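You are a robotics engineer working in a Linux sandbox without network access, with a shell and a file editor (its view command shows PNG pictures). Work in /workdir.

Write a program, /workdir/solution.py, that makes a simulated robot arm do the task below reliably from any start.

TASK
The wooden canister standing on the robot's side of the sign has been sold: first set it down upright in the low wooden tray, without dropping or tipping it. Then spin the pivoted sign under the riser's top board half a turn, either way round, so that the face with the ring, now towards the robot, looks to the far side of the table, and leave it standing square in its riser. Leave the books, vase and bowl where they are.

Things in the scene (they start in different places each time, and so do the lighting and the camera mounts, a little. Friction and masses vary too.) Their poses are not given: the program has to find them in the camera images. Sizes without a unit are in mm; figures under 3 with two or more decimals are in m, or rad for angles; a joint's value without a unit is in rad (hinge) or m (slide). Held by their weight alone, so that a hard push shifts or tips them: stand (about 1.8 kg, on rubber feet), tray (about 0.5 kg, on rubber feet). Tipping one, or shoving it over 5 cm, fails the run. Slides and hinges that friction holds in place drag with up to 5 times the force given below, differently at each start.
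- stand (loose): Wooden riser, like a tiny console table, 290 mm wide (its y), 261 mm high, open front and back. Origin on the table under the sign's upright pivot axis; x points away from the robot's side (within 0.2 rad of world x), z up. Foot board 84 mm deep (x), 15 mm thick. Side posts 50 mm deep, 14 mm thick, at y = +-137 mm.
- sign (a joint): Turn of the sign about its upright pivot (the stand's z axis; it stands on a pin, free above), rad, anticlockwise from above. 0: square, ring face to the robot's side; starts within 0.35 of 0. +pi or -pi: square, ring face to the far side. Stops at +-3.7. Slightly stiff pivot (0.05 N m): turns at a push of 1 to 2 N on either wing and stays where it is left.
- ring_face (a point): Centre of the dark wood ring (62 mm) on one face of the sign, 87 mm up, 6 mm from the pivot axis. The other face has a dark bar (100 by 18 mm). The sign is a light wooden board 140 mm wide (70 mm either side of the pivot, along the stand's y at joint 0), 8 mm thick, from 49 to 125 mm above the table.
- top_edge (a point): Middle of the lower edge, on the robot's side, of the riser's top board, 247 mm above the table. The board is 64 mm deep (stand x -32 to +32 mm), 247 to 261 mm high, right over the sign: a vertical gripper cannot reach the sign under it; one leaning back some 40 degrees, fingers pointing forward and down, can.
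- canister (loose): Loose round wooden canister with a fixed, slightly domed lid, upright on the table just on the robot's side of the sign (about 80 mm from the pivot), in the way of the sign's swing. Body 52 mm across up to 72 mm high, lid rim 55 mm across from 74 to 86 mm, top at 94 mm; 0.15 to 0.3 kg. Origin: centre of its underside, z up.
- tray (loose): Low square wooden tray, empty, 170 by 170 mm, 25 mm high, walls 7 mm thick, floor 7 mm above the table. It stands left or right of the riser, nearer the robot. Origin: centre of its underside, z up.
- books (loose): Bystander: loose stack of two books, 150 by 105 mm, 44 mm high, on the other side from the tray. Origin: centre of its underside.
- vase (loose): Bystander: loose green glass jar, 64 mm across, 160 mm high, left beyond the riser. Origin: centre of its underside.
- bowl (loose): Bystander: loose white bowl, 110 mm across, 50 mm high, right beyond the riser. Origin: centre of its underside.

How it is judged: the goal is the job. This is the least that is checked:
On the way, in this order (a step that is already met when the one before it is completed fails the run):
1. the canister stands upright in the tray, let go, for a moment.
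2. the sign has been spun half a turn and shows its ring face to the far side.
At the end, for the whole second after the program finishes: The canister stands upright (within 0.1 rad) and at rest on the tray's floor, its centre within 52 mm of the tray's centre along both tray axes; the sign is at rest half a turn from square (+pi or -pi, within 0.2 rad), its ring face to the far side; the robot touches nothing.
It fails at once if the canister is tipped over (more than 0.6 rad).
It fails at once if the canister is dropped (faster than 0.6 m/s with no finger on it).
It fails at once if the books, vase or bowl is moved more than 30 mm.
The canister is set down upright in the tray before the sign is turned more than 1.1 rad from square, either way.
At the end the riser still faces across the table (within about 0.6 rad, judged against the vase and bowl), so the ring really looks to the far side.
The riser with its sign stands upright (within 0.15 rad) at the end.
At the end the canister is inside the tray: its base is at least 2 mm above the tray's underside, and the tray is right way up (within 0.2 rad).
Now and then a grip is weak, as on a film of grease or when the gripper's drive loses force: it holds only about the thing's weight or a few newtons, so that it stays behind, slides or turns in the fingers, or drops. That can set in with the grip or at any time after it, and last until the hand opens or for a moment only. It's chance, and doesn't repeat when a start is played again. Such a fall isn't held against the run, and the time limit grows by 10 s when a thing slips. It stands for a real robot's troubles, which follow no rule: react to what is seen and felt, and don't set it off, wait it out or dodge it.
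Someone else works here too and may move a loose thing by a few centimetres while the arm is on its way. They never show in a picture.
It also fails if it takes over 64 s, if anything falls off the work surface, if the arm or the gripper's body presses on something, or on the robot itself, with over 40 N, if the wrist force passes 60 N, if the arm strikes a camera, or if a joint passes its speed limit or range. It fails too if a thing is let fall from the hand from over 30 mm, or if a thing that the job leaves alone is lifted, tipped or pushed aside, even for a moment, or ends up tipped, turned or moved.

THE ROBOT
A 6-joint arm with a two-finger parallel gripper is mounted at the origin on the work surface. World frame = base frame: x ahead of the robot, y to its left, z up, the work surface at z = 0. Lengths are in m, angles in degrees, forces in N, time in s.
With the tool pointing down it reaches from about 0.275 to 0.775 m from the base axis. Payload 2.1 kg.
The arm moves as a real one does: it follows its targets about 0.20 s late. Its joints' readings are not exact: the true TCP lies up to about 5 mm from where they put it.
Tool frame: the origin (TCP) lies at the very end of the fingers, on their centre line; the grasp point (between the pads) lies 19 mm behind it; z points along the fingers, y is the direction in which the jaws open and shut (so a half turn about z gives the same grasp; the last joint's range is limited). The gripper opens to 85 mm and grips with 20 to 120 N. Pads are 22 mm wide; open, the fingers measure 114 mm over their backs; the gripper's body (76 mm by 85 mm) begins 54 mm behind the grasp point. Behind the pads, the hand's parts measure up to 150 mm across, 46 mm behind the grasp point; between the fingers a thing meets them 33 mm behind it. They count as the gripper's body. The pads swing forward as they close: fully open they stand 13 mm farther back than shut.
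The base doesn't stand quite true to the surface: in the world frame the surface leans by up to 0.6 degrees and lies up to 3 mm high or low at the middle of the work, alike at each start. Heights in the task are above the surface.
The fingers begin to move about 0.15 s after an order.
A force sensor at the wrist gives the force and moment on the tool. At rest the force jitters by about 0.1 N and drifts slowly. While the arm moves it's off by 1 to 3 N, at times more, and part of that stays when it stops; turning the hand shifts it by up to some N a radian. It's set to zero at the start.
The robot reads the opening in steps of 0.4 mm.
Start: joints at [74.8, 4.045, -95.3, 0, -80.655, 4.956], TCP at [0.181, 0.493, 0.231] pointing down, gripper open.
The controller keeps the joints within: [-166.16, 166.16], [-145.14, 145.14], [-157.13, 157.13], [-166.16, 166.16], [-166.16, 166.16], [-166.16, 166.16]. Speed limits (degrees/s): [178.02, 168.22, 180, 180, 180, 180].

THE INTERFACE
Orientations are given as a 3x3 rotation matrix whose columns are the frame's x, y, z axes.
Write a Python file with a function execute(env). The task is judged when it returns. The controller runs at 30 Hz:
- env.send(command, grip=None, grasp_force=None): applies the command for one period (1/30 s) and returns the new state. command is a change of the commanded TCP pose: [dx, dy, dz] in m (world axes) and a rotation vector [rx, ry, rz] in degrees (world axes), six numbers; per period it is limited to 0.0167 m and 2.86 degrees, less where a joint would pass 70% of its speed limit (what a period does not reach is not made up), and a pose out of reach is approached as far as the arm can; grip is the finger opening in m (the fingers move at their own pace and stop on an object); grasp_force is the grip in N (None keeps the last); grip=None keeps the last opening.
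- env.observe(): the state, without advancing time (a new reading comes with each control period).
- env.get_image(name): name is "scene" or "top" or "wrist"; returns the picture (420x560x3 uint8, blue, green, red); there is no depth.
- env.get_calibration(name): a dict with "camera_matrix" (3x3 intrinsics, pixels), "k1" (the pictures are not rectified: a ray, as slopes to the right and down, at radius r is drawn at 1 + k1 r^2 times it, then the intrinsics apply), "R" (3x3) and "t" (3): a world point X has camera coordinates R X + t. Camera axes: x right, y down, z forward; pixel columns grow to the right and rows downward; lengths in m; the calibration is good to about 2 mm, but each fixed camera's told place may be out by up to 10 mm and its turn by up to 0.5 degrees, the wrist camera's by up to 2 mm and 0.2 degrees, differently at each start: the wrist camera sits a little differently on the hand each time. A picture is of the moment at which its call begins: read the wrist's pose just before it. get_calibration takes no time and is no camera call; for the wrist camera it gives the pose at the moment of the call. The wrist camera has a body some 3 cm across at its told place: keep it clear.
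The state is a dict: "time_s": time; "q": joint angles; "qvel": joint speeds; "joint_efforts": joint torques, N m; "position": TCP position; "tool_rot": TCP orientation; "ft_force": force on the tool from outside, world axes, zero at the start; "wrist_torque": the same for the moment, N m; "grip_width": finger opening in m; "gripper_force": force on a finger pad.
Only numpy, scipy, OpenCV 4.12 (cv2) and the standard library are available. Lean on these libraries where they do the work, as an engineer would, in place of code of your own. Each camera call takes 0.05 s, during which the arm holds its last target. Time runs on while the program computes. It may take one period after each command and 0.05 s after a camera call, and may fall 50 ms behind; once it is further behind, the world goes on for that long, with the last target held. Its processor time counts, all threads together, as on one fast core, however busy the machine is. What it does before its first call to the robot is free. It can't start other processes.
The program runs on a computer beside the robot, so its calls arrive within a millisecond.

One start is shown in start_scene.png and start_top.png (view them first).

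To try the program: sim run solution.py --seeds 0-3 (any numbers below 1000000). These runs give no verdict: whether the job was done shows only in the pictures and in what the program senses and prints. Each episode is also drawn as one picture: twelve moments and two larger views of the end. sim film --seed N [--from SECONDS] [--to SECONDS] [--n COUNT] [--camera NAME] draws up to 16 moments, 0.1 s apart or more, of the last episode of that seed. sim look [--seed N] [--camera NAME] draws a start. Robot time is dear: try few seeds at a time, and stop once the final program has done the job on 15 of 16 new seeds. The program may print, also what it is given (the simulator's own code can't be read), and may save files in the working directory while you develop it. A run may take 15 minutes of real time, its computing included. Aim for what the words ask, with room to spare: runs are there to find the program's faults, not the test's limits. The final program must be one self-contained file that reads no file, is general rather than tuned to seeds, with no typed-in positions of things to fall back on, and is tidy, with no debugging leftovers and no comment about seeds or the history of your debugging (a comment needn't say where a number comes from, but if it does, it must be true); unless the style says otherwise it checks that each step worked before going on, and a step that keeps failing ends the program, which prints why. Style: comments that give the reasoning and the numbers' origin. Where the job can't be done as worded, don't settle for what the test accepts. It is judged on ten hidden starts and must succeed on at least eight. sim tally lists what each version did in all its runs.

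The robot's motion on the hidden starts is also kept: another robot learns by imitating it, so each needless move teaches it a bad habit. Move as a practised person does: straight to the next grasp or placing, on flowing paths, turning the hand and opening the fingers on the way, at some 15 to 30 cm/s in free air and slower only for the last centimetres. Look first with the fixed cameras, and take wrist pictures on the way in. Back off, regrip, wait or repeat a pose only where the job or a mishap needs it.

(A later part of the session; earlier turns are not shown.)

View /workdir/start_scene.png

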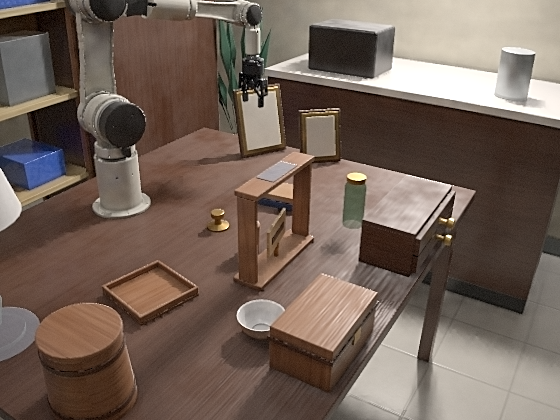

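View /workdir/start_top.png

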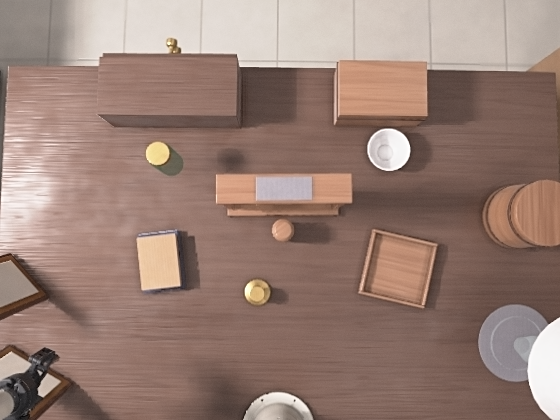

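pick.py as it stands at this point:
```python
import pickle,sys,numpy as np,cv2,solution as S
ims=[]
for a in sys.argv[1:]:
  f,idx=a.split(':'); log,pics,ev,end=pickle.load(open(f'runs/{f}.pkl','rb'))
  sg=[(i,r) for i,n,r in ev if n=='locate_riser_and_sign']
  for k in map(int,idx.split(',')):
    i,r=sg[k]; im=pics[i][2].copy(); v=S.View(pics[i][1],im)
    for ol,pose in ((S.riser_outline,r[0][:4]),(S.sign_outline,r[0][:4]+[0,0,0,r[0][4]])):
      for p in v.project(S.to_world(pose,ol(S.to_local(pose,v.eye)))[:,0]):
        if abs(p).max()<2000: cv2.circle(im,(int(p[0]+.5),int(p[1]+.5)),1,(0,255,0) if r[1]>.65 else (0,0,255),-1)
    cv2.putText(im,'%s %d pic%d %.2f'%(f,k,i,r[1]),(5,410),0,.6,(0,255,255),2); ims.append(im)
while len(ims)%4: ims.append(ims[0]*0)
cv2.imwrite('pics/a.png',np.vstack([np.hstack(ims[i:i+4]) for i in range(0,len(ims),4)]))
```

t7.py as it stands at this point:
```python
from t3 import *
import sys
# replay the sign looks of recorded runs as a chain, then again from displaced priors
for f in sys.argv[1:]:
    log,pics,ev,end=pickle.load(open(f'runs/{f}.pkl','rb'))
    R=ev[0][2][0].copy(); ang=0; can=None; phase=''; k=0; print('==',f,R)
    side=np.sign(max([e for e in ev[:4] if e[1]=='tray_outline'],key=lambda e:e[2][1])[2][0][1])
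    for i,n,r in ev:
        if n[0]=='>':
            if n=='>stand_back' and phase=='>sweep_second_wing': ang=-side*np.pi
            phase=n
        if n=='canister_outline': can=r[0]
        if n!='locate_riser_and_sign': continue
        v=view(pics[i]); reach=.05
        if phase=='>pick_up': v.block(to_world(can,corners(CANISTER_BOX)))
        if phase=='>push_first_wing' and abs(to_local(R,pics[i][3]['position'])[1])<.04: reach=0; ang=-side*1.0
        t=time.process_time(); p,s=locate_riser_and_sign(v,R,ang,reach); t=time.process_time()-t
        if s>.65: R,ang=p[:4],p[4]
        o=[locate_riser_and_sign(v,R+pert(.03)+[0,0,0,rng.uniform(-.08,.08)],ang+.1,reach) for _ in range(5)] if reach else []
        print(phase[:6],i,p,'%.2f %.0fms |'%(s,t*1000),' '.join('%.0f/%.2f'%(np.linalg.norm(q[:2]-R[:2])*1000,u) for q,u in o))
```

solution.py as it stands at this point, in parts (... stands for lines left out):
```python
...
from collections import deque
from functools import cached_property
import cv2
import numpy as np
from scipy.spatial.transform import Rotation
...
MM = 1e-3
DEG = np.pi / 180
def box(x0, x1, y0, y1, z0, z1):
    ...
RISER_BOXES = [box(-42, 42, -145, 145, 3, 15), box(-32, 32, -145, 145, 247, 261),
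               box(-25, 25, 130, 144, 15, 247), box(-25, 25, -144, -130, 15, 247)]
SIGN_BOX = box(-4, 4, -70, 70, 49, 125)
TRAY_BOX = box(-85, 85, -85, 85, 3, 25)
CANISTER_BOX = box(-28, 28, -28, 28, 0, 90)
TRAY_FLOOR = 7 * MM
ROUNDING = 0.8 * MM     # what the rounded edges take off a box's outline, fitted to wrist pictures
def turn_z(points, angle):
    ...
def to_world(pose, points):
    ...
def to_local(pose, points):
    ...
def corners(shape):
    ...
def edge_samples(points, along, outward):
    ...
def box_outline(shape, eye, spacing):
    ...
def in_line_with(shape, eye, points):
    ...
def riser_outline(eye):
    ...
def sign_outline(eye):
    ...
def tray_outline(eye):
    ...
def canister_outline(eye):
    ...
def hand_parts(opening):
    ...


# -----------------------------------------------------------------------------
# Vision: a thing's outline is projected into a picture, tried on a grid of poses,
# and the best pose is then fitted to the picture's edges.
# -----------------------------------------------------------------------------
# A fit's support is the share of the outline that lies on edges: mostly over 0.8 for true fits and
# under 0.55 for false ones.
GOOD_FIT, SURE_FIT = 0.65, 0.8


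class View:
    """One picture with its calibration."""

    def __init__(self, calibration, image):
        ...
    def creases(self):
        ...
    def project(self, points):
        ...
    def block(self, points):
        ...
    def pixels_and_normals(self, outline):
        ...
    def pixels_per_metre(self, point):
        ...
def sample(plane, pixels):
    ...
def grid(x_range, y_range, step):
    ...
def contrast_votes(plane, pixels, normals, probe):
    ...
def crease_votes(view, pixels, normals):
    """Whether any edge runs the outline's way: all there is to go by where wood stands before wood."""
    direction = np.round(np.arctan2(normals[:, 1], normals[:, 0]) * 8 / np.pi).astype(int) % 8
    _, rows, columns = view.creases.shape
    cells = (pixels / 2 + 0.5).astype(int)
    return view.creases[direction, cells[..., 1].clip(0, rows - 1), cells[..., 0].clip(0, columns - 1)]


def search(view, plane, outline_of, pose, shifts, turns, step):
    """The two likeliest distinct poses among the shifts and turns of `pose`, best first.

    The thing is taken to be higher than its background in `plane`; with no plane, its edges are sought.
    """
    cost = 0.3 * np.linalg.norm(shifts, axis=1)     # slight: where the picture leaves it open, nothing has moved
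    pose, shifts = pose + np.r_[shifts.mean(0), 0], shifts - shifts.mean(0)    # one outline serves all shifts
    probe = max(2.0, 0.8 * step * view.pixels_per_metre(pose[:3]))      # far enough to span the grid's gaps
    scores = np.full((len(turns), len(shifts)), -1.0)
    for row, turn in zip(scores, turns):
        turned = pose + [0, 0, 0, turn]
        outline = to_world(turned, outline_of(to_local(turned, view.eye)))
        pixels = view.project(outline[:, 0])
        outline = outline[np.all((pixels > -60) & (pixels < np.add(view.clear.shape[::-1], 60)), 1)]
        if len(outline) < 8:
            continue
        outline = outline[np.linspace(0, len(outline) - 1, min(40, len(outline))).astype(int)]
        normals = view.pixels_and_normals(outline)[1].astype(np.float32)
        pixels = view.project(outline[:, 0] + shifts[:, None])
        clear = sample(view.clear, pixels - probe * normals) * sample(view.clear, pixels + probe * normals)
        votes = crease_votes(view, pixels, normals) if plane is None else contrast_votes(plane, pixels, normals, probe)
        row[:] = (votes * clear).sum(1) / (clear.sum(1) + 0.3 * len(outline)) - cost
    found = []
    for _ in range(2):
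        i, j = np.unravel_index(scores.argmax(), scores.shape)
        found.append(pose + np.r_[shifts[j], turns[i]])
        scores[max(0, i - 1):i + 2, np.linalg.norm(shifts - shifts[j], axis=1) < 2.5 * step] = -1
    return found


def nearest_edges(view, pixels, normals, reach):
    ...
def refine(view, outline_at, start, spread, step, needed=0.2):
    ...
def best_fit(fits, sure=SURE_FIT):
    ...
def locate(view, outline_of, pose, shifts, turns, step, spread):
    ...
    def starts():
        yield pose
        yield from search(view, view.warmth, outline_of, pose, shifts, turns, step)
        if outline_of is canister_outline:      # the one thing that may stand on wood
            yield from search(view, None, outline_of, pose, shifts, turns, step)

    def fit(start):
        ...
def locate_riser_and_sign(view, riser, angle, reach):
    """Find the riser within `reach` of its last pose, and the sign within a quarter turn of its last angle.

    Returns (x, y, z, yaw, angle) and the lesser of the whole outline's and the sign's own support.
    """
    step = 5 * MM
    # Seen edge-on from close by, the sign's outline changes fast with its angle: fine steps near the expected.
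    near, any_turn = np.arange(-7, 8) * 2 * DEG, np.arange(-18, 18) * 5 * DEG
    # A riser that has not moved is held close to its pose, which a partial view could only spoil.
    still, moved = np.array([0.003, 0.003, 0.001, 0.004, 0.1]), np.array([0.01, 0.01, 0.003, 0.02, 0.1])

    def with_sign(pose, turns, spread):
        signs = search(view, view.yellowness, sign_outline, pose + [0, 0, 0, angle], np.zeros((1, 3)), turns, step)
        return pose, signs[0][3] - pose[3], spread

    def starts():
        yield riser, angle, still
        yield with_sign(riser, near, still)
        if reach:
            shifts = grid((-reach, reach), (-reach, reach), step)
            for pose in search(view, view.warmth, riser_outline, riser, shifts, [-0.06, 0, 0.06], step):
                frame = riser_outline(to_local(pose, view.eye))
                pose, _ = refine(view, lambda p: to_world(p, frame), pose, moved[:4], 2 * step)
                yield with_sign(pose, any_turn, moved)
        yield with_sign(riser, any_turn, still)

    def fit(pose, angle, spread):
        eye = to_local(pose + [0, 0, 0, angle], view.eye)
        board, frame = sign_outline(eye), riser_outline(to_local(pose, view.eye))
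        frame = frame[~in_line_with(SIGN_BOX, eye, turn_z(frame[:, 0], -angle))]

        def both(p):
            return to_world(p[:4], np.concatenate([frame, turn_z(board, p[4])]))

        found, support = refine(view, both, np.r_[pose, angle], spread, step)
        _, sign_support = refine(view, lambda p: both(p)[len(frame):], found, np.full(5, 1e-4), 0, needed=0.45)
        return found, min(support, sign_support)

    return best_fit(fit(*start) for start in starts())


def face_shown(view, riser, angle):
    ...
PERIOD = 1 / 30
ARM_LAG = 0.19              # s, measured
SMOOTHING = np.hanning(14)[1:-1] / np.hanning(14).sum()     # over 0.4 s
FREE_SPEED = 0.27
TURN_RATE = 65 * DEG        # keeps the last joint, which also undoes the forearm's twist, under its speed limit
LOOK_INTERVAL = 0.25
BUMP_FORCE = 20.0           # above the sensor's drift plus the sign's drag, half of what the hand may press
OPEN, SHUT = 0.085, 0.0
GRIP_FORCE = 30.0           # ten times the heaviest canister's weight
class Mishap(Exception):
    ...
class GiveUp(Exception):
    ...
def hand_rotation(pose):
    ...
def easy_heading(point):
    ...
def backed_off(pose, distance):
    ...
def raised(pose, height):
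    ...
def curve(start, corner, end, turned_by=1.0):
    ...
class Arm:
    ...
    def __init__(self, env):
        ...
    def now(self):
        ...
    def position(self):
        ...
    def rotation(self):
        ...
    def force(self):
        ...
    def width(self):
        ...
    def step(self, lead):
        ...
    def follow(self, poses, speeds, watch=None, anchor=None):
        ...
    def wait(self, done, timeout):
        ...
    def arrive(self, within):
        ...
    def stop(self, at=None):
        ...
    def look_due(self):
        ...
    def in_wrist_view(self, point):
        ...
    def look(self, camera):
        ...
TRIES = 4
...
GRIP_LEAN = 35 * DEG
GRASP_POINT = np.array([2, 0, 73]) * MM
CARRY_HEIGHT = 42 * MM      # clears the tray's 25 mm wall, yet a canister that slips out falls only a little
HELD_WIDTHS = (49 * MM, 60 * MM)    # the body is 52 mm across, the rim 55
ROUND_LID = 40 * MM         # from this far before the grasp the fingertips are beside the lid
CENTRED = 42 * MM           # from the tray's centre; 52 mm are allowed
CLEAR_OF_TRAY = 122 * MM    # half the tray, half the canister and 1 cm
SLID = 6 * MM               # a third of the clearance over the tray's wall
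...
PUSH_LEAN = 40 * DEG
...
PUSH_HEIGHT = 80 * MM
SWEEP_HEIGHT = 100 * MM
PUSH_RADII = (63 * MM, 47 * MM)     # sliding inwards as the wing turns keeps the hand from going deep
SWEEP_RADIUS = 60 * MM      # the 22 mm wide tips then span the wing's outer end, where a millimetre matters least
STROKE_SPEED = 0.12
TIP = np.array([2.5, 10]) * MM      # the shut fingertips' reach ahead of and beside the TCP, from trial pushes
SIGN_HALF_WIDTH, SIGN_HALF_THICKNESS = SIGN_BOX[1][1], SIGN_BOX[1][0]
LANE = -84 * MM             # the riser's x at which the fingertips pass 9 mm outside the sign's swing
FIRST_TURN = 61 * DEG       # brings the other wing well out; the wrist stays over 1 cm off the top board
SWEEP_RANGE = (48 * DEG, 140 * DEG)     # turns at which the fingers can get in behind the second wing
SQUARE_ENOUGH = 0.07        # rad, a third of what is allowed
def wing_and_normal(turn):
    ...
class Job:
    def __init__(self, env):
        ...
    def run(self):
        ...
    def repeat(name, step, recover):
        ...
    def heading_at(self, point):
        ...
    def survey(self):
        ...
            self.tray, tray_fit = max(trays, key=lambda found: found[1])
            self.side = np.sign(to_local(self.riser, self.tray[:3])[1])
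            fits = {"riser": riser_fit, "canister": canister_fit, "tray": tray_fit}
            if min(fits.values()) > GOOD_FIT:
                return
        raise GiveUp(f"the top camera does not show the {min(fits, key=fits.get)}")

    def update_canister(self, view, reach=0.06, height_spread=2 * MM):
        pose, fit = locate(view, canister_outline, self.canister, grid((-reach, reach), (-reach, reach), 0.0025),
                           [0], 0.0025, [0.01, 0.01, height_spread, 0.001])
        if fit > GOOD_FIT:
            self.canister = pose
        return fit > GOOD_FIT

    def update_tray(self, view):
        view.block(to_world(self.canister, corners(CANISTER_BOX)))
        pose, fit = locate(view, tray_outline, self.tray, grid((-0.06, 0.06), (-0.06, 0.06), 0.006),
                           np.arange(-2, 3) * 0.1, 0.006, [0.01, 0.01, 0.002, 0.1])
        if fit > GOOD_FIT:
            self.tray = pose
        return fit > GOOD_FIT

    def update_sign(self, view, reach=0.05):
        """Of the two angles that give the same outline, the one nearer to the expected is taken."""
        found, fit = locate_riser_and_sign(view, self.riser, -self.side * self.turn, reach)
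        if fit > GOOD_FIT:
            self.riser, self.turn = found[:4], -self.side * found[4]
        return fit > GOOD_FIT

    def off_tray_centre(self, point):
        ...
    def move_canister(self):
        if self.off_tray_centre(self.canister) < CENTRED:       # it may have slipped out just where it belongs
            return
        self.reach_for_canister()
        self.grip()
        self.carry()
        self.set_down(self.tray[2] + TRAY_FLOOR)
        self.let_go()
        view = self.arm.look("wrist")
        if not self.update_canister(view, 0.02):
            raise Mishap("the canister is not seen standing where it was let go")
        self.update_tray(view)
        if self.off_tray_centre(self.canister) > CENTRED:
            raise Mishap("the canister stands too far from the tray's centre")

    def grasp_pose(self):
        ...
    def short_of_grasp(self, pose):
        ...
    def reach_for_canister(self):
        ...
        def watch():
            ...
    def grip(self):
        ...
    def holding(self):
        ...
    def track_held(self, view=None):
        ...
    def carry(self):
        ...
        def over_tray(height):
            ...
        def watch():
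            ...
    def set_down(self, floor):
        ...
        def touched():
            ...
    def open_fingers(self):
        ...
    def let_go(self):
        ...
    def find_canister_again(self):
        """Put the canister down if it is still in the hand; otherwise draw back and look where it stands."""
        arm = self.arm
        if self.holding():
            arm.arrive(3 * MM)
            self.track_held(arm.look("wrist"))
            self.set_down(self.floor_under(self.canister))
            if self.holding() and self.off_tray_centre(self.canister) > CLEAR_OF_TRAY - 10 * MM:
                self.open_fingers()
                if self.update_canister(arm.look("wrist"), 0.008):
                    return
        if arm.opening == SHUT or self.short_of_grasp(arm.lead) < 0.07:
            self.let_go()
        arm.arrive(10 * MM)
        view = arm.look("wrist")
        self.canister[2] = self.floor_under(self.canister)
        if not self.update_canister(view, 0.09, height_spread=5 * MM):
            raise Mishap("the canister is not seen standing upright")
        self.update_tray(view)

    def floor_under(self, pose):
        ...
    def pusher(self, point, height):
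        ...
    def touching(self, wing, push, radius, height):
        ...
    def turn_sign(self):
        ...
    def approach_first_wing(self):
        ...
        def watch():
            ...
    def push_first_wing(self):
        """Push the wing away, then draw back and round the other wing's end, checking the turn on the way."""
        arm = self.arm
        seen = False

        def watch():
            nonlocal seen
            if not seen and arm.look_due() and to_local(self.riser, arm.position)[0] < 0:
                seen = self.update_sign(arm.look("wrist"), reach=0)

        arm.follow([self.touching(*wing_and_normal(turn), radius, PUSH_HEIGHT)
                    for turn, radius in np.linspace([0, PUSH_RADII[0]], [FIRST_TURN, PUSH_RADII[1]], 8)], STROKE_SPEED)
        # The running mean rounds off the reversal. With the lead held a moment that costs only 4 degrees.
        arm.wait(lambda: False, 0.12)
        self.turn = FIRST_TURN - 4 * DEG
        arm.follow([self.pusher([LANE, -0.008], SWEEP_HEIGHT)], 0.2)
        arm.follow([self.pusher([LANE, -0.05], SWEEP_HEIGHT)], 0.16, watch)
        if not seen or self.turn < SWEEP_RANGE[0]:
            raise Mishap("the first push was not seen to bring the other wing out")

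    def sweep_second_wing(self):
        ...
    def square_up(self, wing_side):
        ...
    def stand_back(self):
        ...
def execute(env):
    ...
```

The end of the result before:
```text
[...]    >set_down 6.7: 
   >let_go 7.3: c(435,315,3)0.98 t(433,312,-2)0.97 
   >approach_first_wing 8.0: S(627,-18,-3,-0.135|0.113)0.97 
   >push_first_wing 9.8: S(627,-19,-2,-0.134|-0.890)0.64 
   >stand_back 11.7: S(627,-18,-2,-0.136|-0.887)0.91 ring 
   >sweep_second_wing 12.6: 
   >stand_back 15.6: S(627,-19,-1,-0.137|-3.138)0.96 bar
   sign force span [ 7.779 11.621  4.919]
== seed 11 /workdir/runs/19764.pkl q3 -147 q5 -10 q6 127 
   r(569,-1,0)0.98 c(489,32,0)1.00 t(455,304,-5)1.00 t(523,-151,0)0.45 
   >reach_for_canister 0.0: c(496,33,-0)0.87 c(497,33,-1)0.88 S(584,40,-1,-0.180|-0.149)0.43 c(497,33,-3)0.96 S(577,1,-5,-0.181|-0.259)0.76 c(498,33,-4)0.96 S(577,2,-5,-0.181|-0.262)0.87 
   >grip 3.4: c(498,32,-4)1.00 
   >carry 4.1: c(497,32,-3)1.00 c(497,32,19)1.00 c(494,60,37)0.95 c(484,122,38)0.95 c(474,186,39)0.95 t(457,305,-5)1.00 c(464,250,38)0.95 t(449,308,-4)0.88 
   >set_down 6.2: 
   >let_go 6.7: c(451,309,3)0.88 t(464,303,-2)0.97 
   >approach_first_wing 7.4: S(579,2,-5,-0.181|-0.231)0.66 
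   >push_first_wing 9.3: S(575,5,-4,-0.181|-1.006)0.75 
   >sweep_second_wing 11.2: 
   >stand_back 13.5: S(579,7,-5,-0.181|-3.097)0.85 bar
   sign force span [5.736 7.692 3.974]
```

```bash
cd /workdir; python3 pick.py 17758:1,2,3,4 15754:5 18384:4 19764:0,3,4,5 16752:0,1
```

View /workdir/pics/a.png

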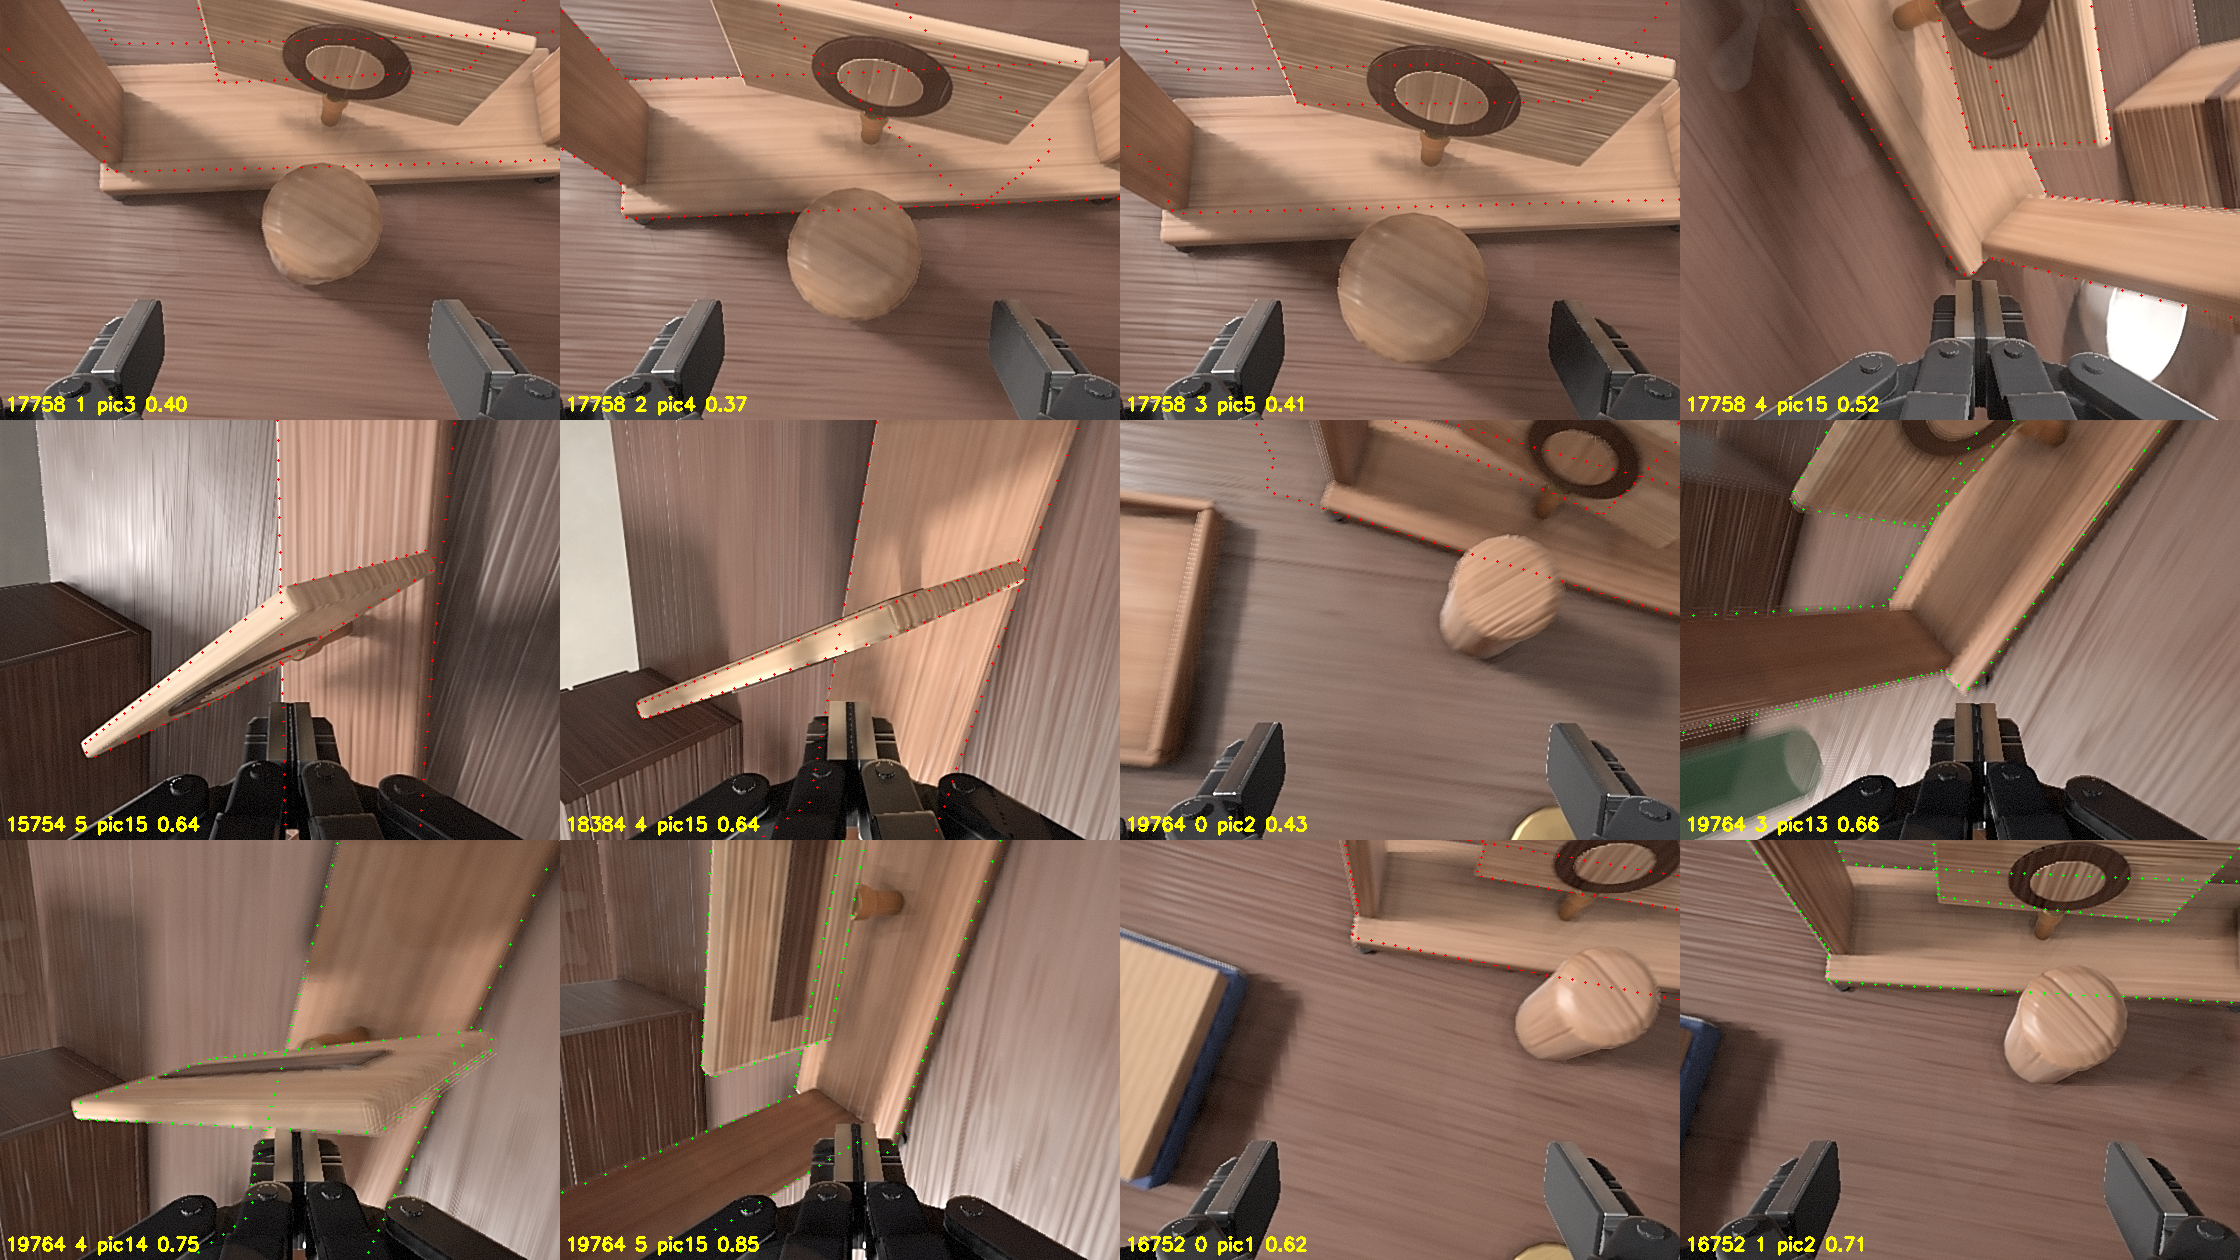

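```bash
cd /workdir; python3 - <<'E'
s=open('solution.py').read()
def rep(a,b):
    global s
    assert a in s,a
    s=s.replace(a,b)
rep("def search(view, plane, outline_of, pose, shifts, turns, step):","def search(view, plane, outline_of, pose, shifts, turns, step, creases=False):")
rep("    The thing is taken to be higher than its background in `plane`; with no plane, its edges are sought.","    The thing is taken to be higher than its background in `plane`, if one is given; with `creases`\n    any edge along its outline counts.")
rep("        votes = crease_votes(view, pixels, normals) if plane is None else contrast_votes(plane, pixels, normals, probe)\n",
"""        votes = 0 if plane is None else contrast_votes(plane, pixels, normals, probe)
        if creases:
            votes = votes + 2 * crease_votes(view, pixels, normals)
""")
rep("search(view, None, outline_of, pose, shifts, turns, step)","search(view, None, outline_of, pose, shifts, turns, step, creases=True)")
a=s.index("    # Seen edge-on from close by"); b=s.index("    def fit(pose, angle, spread)")
s=s[:a]+'''    # Fine steps cover the 0.35 rad that the sign may start off square; coarse ones any surprise.
    near, any_turn = np.arange(-11, 12) * 2 * DEG, np.arange(-18, 18) * 5 * DEG
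    # A riser that has not moved is held close to its pose, which a partial view could only spoil.
    still, moved = np.array([0.003, 0.003, 0.001, 0.004, 0.1]), np.array([0.01, 0.01, 0.003, 0.02, 0.1])

    def with_sign(pose, turns, spread):
        signs = search(view, view.yellowness, sign_outline, pose + [0, 0, 0, angle], np.zeros((1, 3)), turns, step,
                       creases=True)
        return pose, signs[0][3] - pose[3], spread

    def starts():
        yield riser, angle, still
        yield with_sign(riser, near, still)
        if reach:
            shifts = grid((-reach, reach), (-reach, reach), step)
            for pose in search(view, view.warmth, riser_outline, riser, shifts, [-0.06, 0, 0.06], step):
                frame = riser_outline(to_local(pose, view.eye))
                pose, _ = refine(view, lambda p: to_world(p, frame), pose, moved[:4], 2 * step)
                yield with_sign(pose, near, moved)
        yield with_sign(riser, any_turn, still)

'''+s[b:]
rep('''# under 0.55 for false ones.
GOOD_FIT, SURE_FIT = 0.65, 0.8''','''# under 0.55 for false ones. Motion blur or wood before wood can take a true fit down to about 0.6,
# so a weak one will do where it only confirms what the hand has just done.
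WEAK_FIT, GOOD_FIT, SURE_FIT = 0.52, 0.65, 0.8''')
rep('''    def update_canister(self, view, reach=0.06, height_spread=2 * MM):''','''    def update_canister(self, view, reach=0.06, height_spread=2 * MM, just_handled=False):''')
rep('''        if fit > GOOD_FIT:
            self.canister = pose
        return fit > GOOD_FIT
''','''        confirms = just_handled and np.linalg.norm((pose - self.canister)[:2]) < 5 * MM
        if fit < (WEAK_FIT if confirms else GOOD_FIT):
            return False
        self.canister = pose
        return True
''')
rep('''    def update_sign(self, view, reach=0.05):''','''    def update_sign(self, view, just_handled=False):''')
rep('''        found, fit = locate_riser_and_sign(view, self.riser, -self.side * self.turn, reach)
        if fit > GOOD_FIT:
            self.riser, self.turn = found[:4], -self.side * found[4]
        return fit > GOOD_FIT
''','''        expected = -self.side * self.turn
        found, fit = locate_riser_and_sign(view, self.riser, expected, reach=0 if just_handled else 0.05)
        confirms = just_handled and abs(found[4] - expected) < 10 * DEG
        if fit < (WEAK_FIT if confirms else GOOD_FIT):
            return False
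        self.riser, self.turn = found[:4], -self.side * found[4]
        return True
''')
rep('''            self.tray = pose
        return fit > GOOD_FIT
''','''            self.tray = pose
''')
rep('arm.look("wrist"), reach=0)','arm.look("wrist"), just_handled=True)')
rep("self.update_canister(view, 0.02)","self.update_canister(view, 0.02, just_handled=True)")
rep('self.update_canister(arm.look("wrist"), 0.008):','self.update_canister(arm.look("wrist"), 0.008, just_handled=True):')
rep("self.turn = FIRST_TURN - 4 * DEG","self.turn = FIRST_TURN - 5 * DEG");rep("that costs only 4 degrees","that costs only some 5 degrees")
open('solution.py','w').write(s)
s=open('t7.py').read()
s=s.replace("if phase=='>pick_up'","if phase in('>pick_up','>reach_for_canister')")
open('t7.py','w').write(s)
E
OMP_NUM_THREADS=1 python3 t7.py 17758 15754 18384 19764 16752 14755 9770 11774 12368 13372 | cut -c1-130; OMP_NUM_THREADS=1 python3 t3.py | grep -E '^(can|intray)' | grep -oE '[0-9]+/[0-9.]+' | awk -F/ '{if($1<4){a+=$2;n++}else{b+=$2;m++; if($2>.65)f++}} END{print a/n,n,b/m,m,f}'
```

```text
== 17758 [ 0.6337 -0.0143  0.0002  0.1022]
>reach 2 [ 0.6212 -0.0154 -0.0021  0.108  -0.2718] 0.82 73ms | 0/0.83 0/0.84 0/0.84 0/0.80 0/0.83
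>reach 3 [ 0.6209 -0.0151 -0.0018  0.1107 -0.2752] 0.87 9ms | 0/0.88 0/0.89 0/0.88 0/0.89 0/0.88
>reach 4 [ 0.621  -0.015  -0.0017  0.1124 -0.279 ] 0.90 9ms | 0/0.94 0/0.93 0/0.94 0/0.94 0/0.93
>reach 5 [ 0.6206 -0.0155 -0.0015  0.114  -0.2829] 0.93 10ms | 1/0.76 1/0.76 0/0.85 1/0.72 0/0.72
>appro 15 [ 0.6198 -0.0126 -0.0007  0.1289 -0.272 ] 0.83 79ms | 1/0.52 0/0.62 0/0.86 2/0.78 0/0.83
>appro 16 [ 0.6207 -0.0135 -0.0002  0.1289 -0.2896] 0.97 8ms | 1/0.97 1/0.97 1/0.97 1/0.97 1/0.97
>push_ 17 [ 0.6208 -0.0143 -0.      0.1279  1.0503] 0.93 36ms | 
>stand 18 [ 0.6195 -0.0136  0.0004  0.1268  3.1119] 0.96 7ms | 1/0.97 1/0.97 1/0.97 1/0.97 1/0.97
== 15754 [0.5951 0.0479 0.0001 0.1811]
>reach 1 [0.5964 0.04   0.0011 0.1588 0.3551] 0.80 105ms | 5/0.56 5/0.56 3/0.62 5/0.56 2/0.66
>reach 2 [ 0.5976  0.0401 -0.0014  0.1814  0.3367] 0.86 80ms | 1/0.91 0/0.86 0/0.86 4/0.53 0/0.86
>reach 3 [ 0.5975  0.0402 -0.0016  0.1829  0.3303] 0.92 11ms | 0/0.94 0/0.93 0/0.94 0/0.93 0/0.94
>reach 4 [ 0.5975  0.0402 -0.0019  0.1845  0.3255] 0.88 9ms | 0/0.94 0/0.94 0/0.92 0/0.92 0/0.92
>appro 14 [ 0.599   0.0406 -0.0019  0.1824  0.3145] 0.89 8ms | 1/0.90 2/0.90 1/0.87 1/0.90 2/0.90
>push_ 15 [ 0.5997  0.0397 -0.0011  0.1828 -0.9472] 0.64 61ms | 
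>stand 16 [ 0.5961  0.0387  0.0032  0.1704 -0.9434] 0.93 85ms | 0/0.94 1/0.93 14/0.62 11/0.56 26/0.64
>stand 17 [ 0.5982  0.039   0.0002  0.1741 -3.1075] 0.98 73ms | 1/0.89 0/0.97 0/0.98 0/0.97 0/0.98
== 18384 [ 0.6268 -0.0245  0.0002 -0.1411]
>reach 2 [ 0.6241 -0.0188 -0.0002 -0.1446  0.1621] 0.89 32ms | 1/0.92 1/0.92 1/0.92 1/0.92 1/0.92
>reach 3 [ 0.6248 -0.0183 -0.0042 -0.1322  0.1185] 0.95 66ms | 0/0.97 0/0.96 0/0.97 0/0.97 0/0.97
>reach 4 [ 0.625  -0.019  -0.0038 -0.1334  0.1261] 0.84 9ms | 0/0.87 0/0.87 0/0.87 0/0.86 0/0.87
>appro 14 [ 0.627  -0.0179 -0.0026 -0.135   0.1115] 0.97 9ms | 1/0.97 1/0.97 1/0.97 1/0.97 1/0.97
>push_ 15 [ 0.6273 -0.0191 -0.002  -0.134  -0.8904] 0.67 59ms | 
>stand 16 [ 0.6268 -0.0186 -0.0013 -0.135  -0.8896] 0.91 8ms | 1/0.86 1/0.86 1/0.86 1/0.86 1/0.86
>stand 17 [ 0.6266 -0.019  -0.001  -0.1361 -3.1372] 0.94 9ms | 0/0.97 0/0.97 0/0.97 0/0.97 0/0.97
== 19764 [ 0.5693 -0.0014  0.0001 -0.1851]
>reach 2 [ 0.5835  0.0364 -0.0006 -0.1812 -0.0192] 0.60 105ms | 7/0.38 28/0.49 7/0.38 7/0.31 49/0.48
>reach 3 [ 0.5774  0.0005 -0.0047 -0.1815 -0.2556] 0.78 101ms | 0/0.69 0/0.67 0/0.67 0/0.69 0/0.64
>reach 4 [ 0.5773  0.0016 -0.0047 -0.1808 -0.262 ] 0.85 9ms | 0/0.85 0/0.83 0/0.85 0/0.87 0/0.85
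>appro 13 [ 0.5792  0.0024 -0.0047 -0.1816 -0.2315] 0.66 100ms | 3/0.66 5/0.66 3/0.66 3/0.66 2/0.59
>push_ 14 [ 0.575   0.0047 -0.0042 -0.1813 -1.0054] 0.76 50ms | 
>stand 15 [ 0.5793  0.0071 -0.0046 -0.1806 -3.097 ] 0.85 7ms | 2/0.85 2/0.85 2/0.85 2/0.85 1/0.85
== 16752 [0.5916 0.0324 0.0002 0.1061]
>reach 1 [0.5857 0.0399 0.0003 0.0718 0.0136] 0.62 104ms | 8/0.59 11/0.56 10/0.66 8/0.49 8/0.56
>reach 2 [ 0.5896  0.0426 -0.0039  0.1213 -0.0728] 0.76 112ms | 1/0.59 1/0.59 1/0.61 1/0.62 1/0.59
>reach 3 [ 0.5882  0.042  -0.0039  0.1198 -0.0406] 0.91 8ms | 0/0.87 0/0.87 0/0.87 0/0.87 0/0.88
>reach 4 [ 0.5882  0.0421 -0.0033  0.1201 -0.0327] 0.89 9ms | 0/0.87 0/0.87 0/0.87 0/0.87 0/0.87
>reach 5 [ 0.5882  0.0417 -0.003   0.1205 -0.0376] 0.97 9ms | 0/0.97 0/0.96 0/0.97 0/0.97 0/0.97
>appro 16 [ 0.5884  0.0412 -0.0028  0.1213 -0.0371] 0.89 9ms | 52/0.59 56/0.57 5/0.73 28/0.40 5/0.76
>push_ 17 [ 0.5885  0.0412 -0.0025  0.1214  1.0028] 0.81 9ms | 
>stand 18 [ 0.5878  0.0405 -0.0015  0.1215  3.1478] 0.96 8ms | 6/0.74 30/0.78 7/0.74 7/0.74 7/0.74
== 14755 [ 0.5777 -0.0281  0.0001  0.032 ]
>reach 2 [ 0.5762 -0.0168 -0.0042  0.042   0.0973] 0.82 61ms | 1/0.76 1/0.76 1/0.76 1/0.76 1/0.76
>reach 3 [ 0.5746 -0.0176 -0.004   0.0417  0.1369] 0.78 111ms | 0/0.69 0/0.69 0/0.69 1/0.74 0/0.71
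>reach 4 [ 0.5745 -0.0178 -0.0035  0.0415  0.1309] 0.76 116ms | 0/0.76 0/0.76 0/0.76 0/0.76 0/0.78
>appro 14 [ 0.5767 -0.0203 -0.0034  0.0403  0.1341] 0.88 8ms | 1/0.80 2/0.80 2/0.80 1/0.79 1/0.79
>push_ 15 [ 0.5752 -0.0185 -0.0031  0.0399  0.9997] 0.86 8ms | 
>stand 16 [ 0.5786 -0.0211 -0.0037  0.0407  3.1578] 0.93 8ms | 2/0.93 2/0.93 2/0.93 2/0.93 2/0.93
== 9770 [ 0.615  -0.0186  0.0003 -0.2003]
>pick_ 2 [ 0.604  -0.0153  0.0001 -0.1852  0.1031] 0.86 57ms | 0/0.86 0/0.86 0/0.86 0/0.86 0/0.86
>pick_ 3 [ 0.6041 -0.016   0.0002 -0.1851  0.1052] 0.84 8ms | 0/0.86 0/0.86 0/0.86 0/0.86 0/0.86
>pick_ 4 [ 0.6041 -0.0169  0.0002 -0.1849  0.1037] 0.87 9ms | 0/0.89 0/0.89 0/0.91 0/0.89 0/0.89
>push_ 14 [ 0.6052 -0.0161 -0.0014 -0.1793  0.1041] 0.94 68ms | 0/0.90 0/0.83 0/0.87 0/0.87 0/0.90
>push_ 15 [ 0.6072 -0.0169 -0.0003 -0.1795  0.9081] 1.00 31ms | 
>stand 16 [ 0.606  -0.0158 -0.     -0.181   3.142 ] 0.98 9ms | 16/0.81 0/0.99 18/0.76 21/0.74 33/0.70
== 11774 [ 0.5965 -0.0158  0.0001 -0.1676]
>pick_ 2 [ 0.5855 -0.0145 -0.0044 -0.1562 -0.3087] 0.77 107ms | 0/0.74 0/0.77 0/0.77 0/0.77 0/0.77
>pick_ 3 [ 0.5848 -0.0144 -0.0046 -0.1524 -0.2833] 0.79 114ms | 0/0.79 0/0.74 0/0.74 0/0.72 0/0.72
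>pick_ 4 [ 0.5845 -0.0141 -0.0042 -0.1527 -0.2824] 0.96 10ms | 0/0.96 0/0.94 0/0.94 0/0.94 0/0.94
>push_ 14 [ 0.5847 -0.0152 -0.0037 -0.153  -0.2598] 0.87 9ms | 1/0.87 1/0.94 0/0.94 0/0.90 0/0.94
>push_ 15 [ 0.586  -0.0154 -0.0025 -0.1537  0.9573] 0.88 10ms | 
>stand 16 [ 0.5856 -0.0157 -0.0017 -0.1553  3.1704] 0.97 11ms | 0/1.00 16/0.74 17/0.79 7/0.87 0/1.00
== 12368 [ 0.6206  0.0004 -0.     -0.1785]
>pick_ 2 [ 0.6253  0.0037  0.0002 -0.1766 -0.1052] 0.76 103ms | 3/0.63 3/0.67 3/0.67 3/0.63 3/0.63
>pick_ 3 [ 0.6258  0.0057 -0.0007 -0.1743 -0.1988] 0.79 114ms | 2/0.92 2/0.79 2/0.78 2/0.83 2/0.78
>pick_ 4 [ 0.6269  0.0042 -0.0044 -0.154  -0.195 ] 0.92 64ms | 0/0.92 0/0.91 0/0.93 0/0.93 0/0.93
>push_ 14 [ 0.6271  0.0041 -0.0038 -0.1563 -0.1925] 0.90 9ms | 1/0.90 2/0.90 1/0.90 1/0.90 1/0.90
>push_ 15 [ 0.6265  0.0041 -0.0038 -0.1569 -0.982 ] 0.76 63ms | 
>stand 16 [ 0.6265  0.0041 -0.0031 -0.1593 -3.167 ] 0.93 10ms | 1/1.00 1/1.00 1/0.96 1/1.00 1/1.00
== 13372 [ 0.6189  0.0233  0.     -0.099 ]
>pick_ 2 [ 0.6175  0.0282 -0.0005 -0.0986 -0.3205] 0.83 36ms | 2/0.66 2/0.66 2/0.66 2/0.66 2/0.66
>pick_ 3 [ 0.6176  0.0272 -0.0014 -0.0841 -0.3269] 0.94 64ms | 0/0.95 0/0.95 0/0.95 0/0.93 0/0.93
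>pick_ 4 [ 0.6177  0.027  -0.0013 -0.0835 -0.3279] 0.91 8ms | 0/0.93 0/0.93 0/0.93 0/0.94 0/0.93
>pick_ 5 [ 0.6179  0.0269 -0.0012 -0.083  -0.3315] 0.94 9ms | 0/0.94 0/0.94 0/0.94 0/0.94 0/0.94
>pick_ 9 [ 0.6176  0.0268 -0.0013 -0.0835 -0.3291] 0.93 7ms | 0/0.93 0/0.92 0/0.93 0/0.92 0/0.92
>pick_ 10 [ 0.6176  0.027  -0.0011 -0.0831 -0.3299] 0.92 9ms | 0/0.94 0/0.94 0/0.94 0/0.94 0/0.94
>pick_ 11 [ 0.6178  0.0269 -0.0011 -0.0828 -0.3317] 0.96 9ms | 0/0.96 0/0.96 0/0.96 0/0.96 0/0.96
>push_ 21 [ 0.6168  0.029  -0.0015 -0.0757 -0.3069] 0.73 104ms | 0/0.69 0/0.73 0/0.69 0/0.69 0/0.66
>push_ 22 [ 0.6182  0.0292 -0.0011 -0.0764  0.8688] 0.82 60ms | 
>stand 23 [ 0.6172  0.0307 -0.0005 -0.0777  3.1102] 1.00 7ms | 36/0.67 36/0.72 0/0.96 6/0.80 36/0.69
0.918707 379 0.558824 17 5
```

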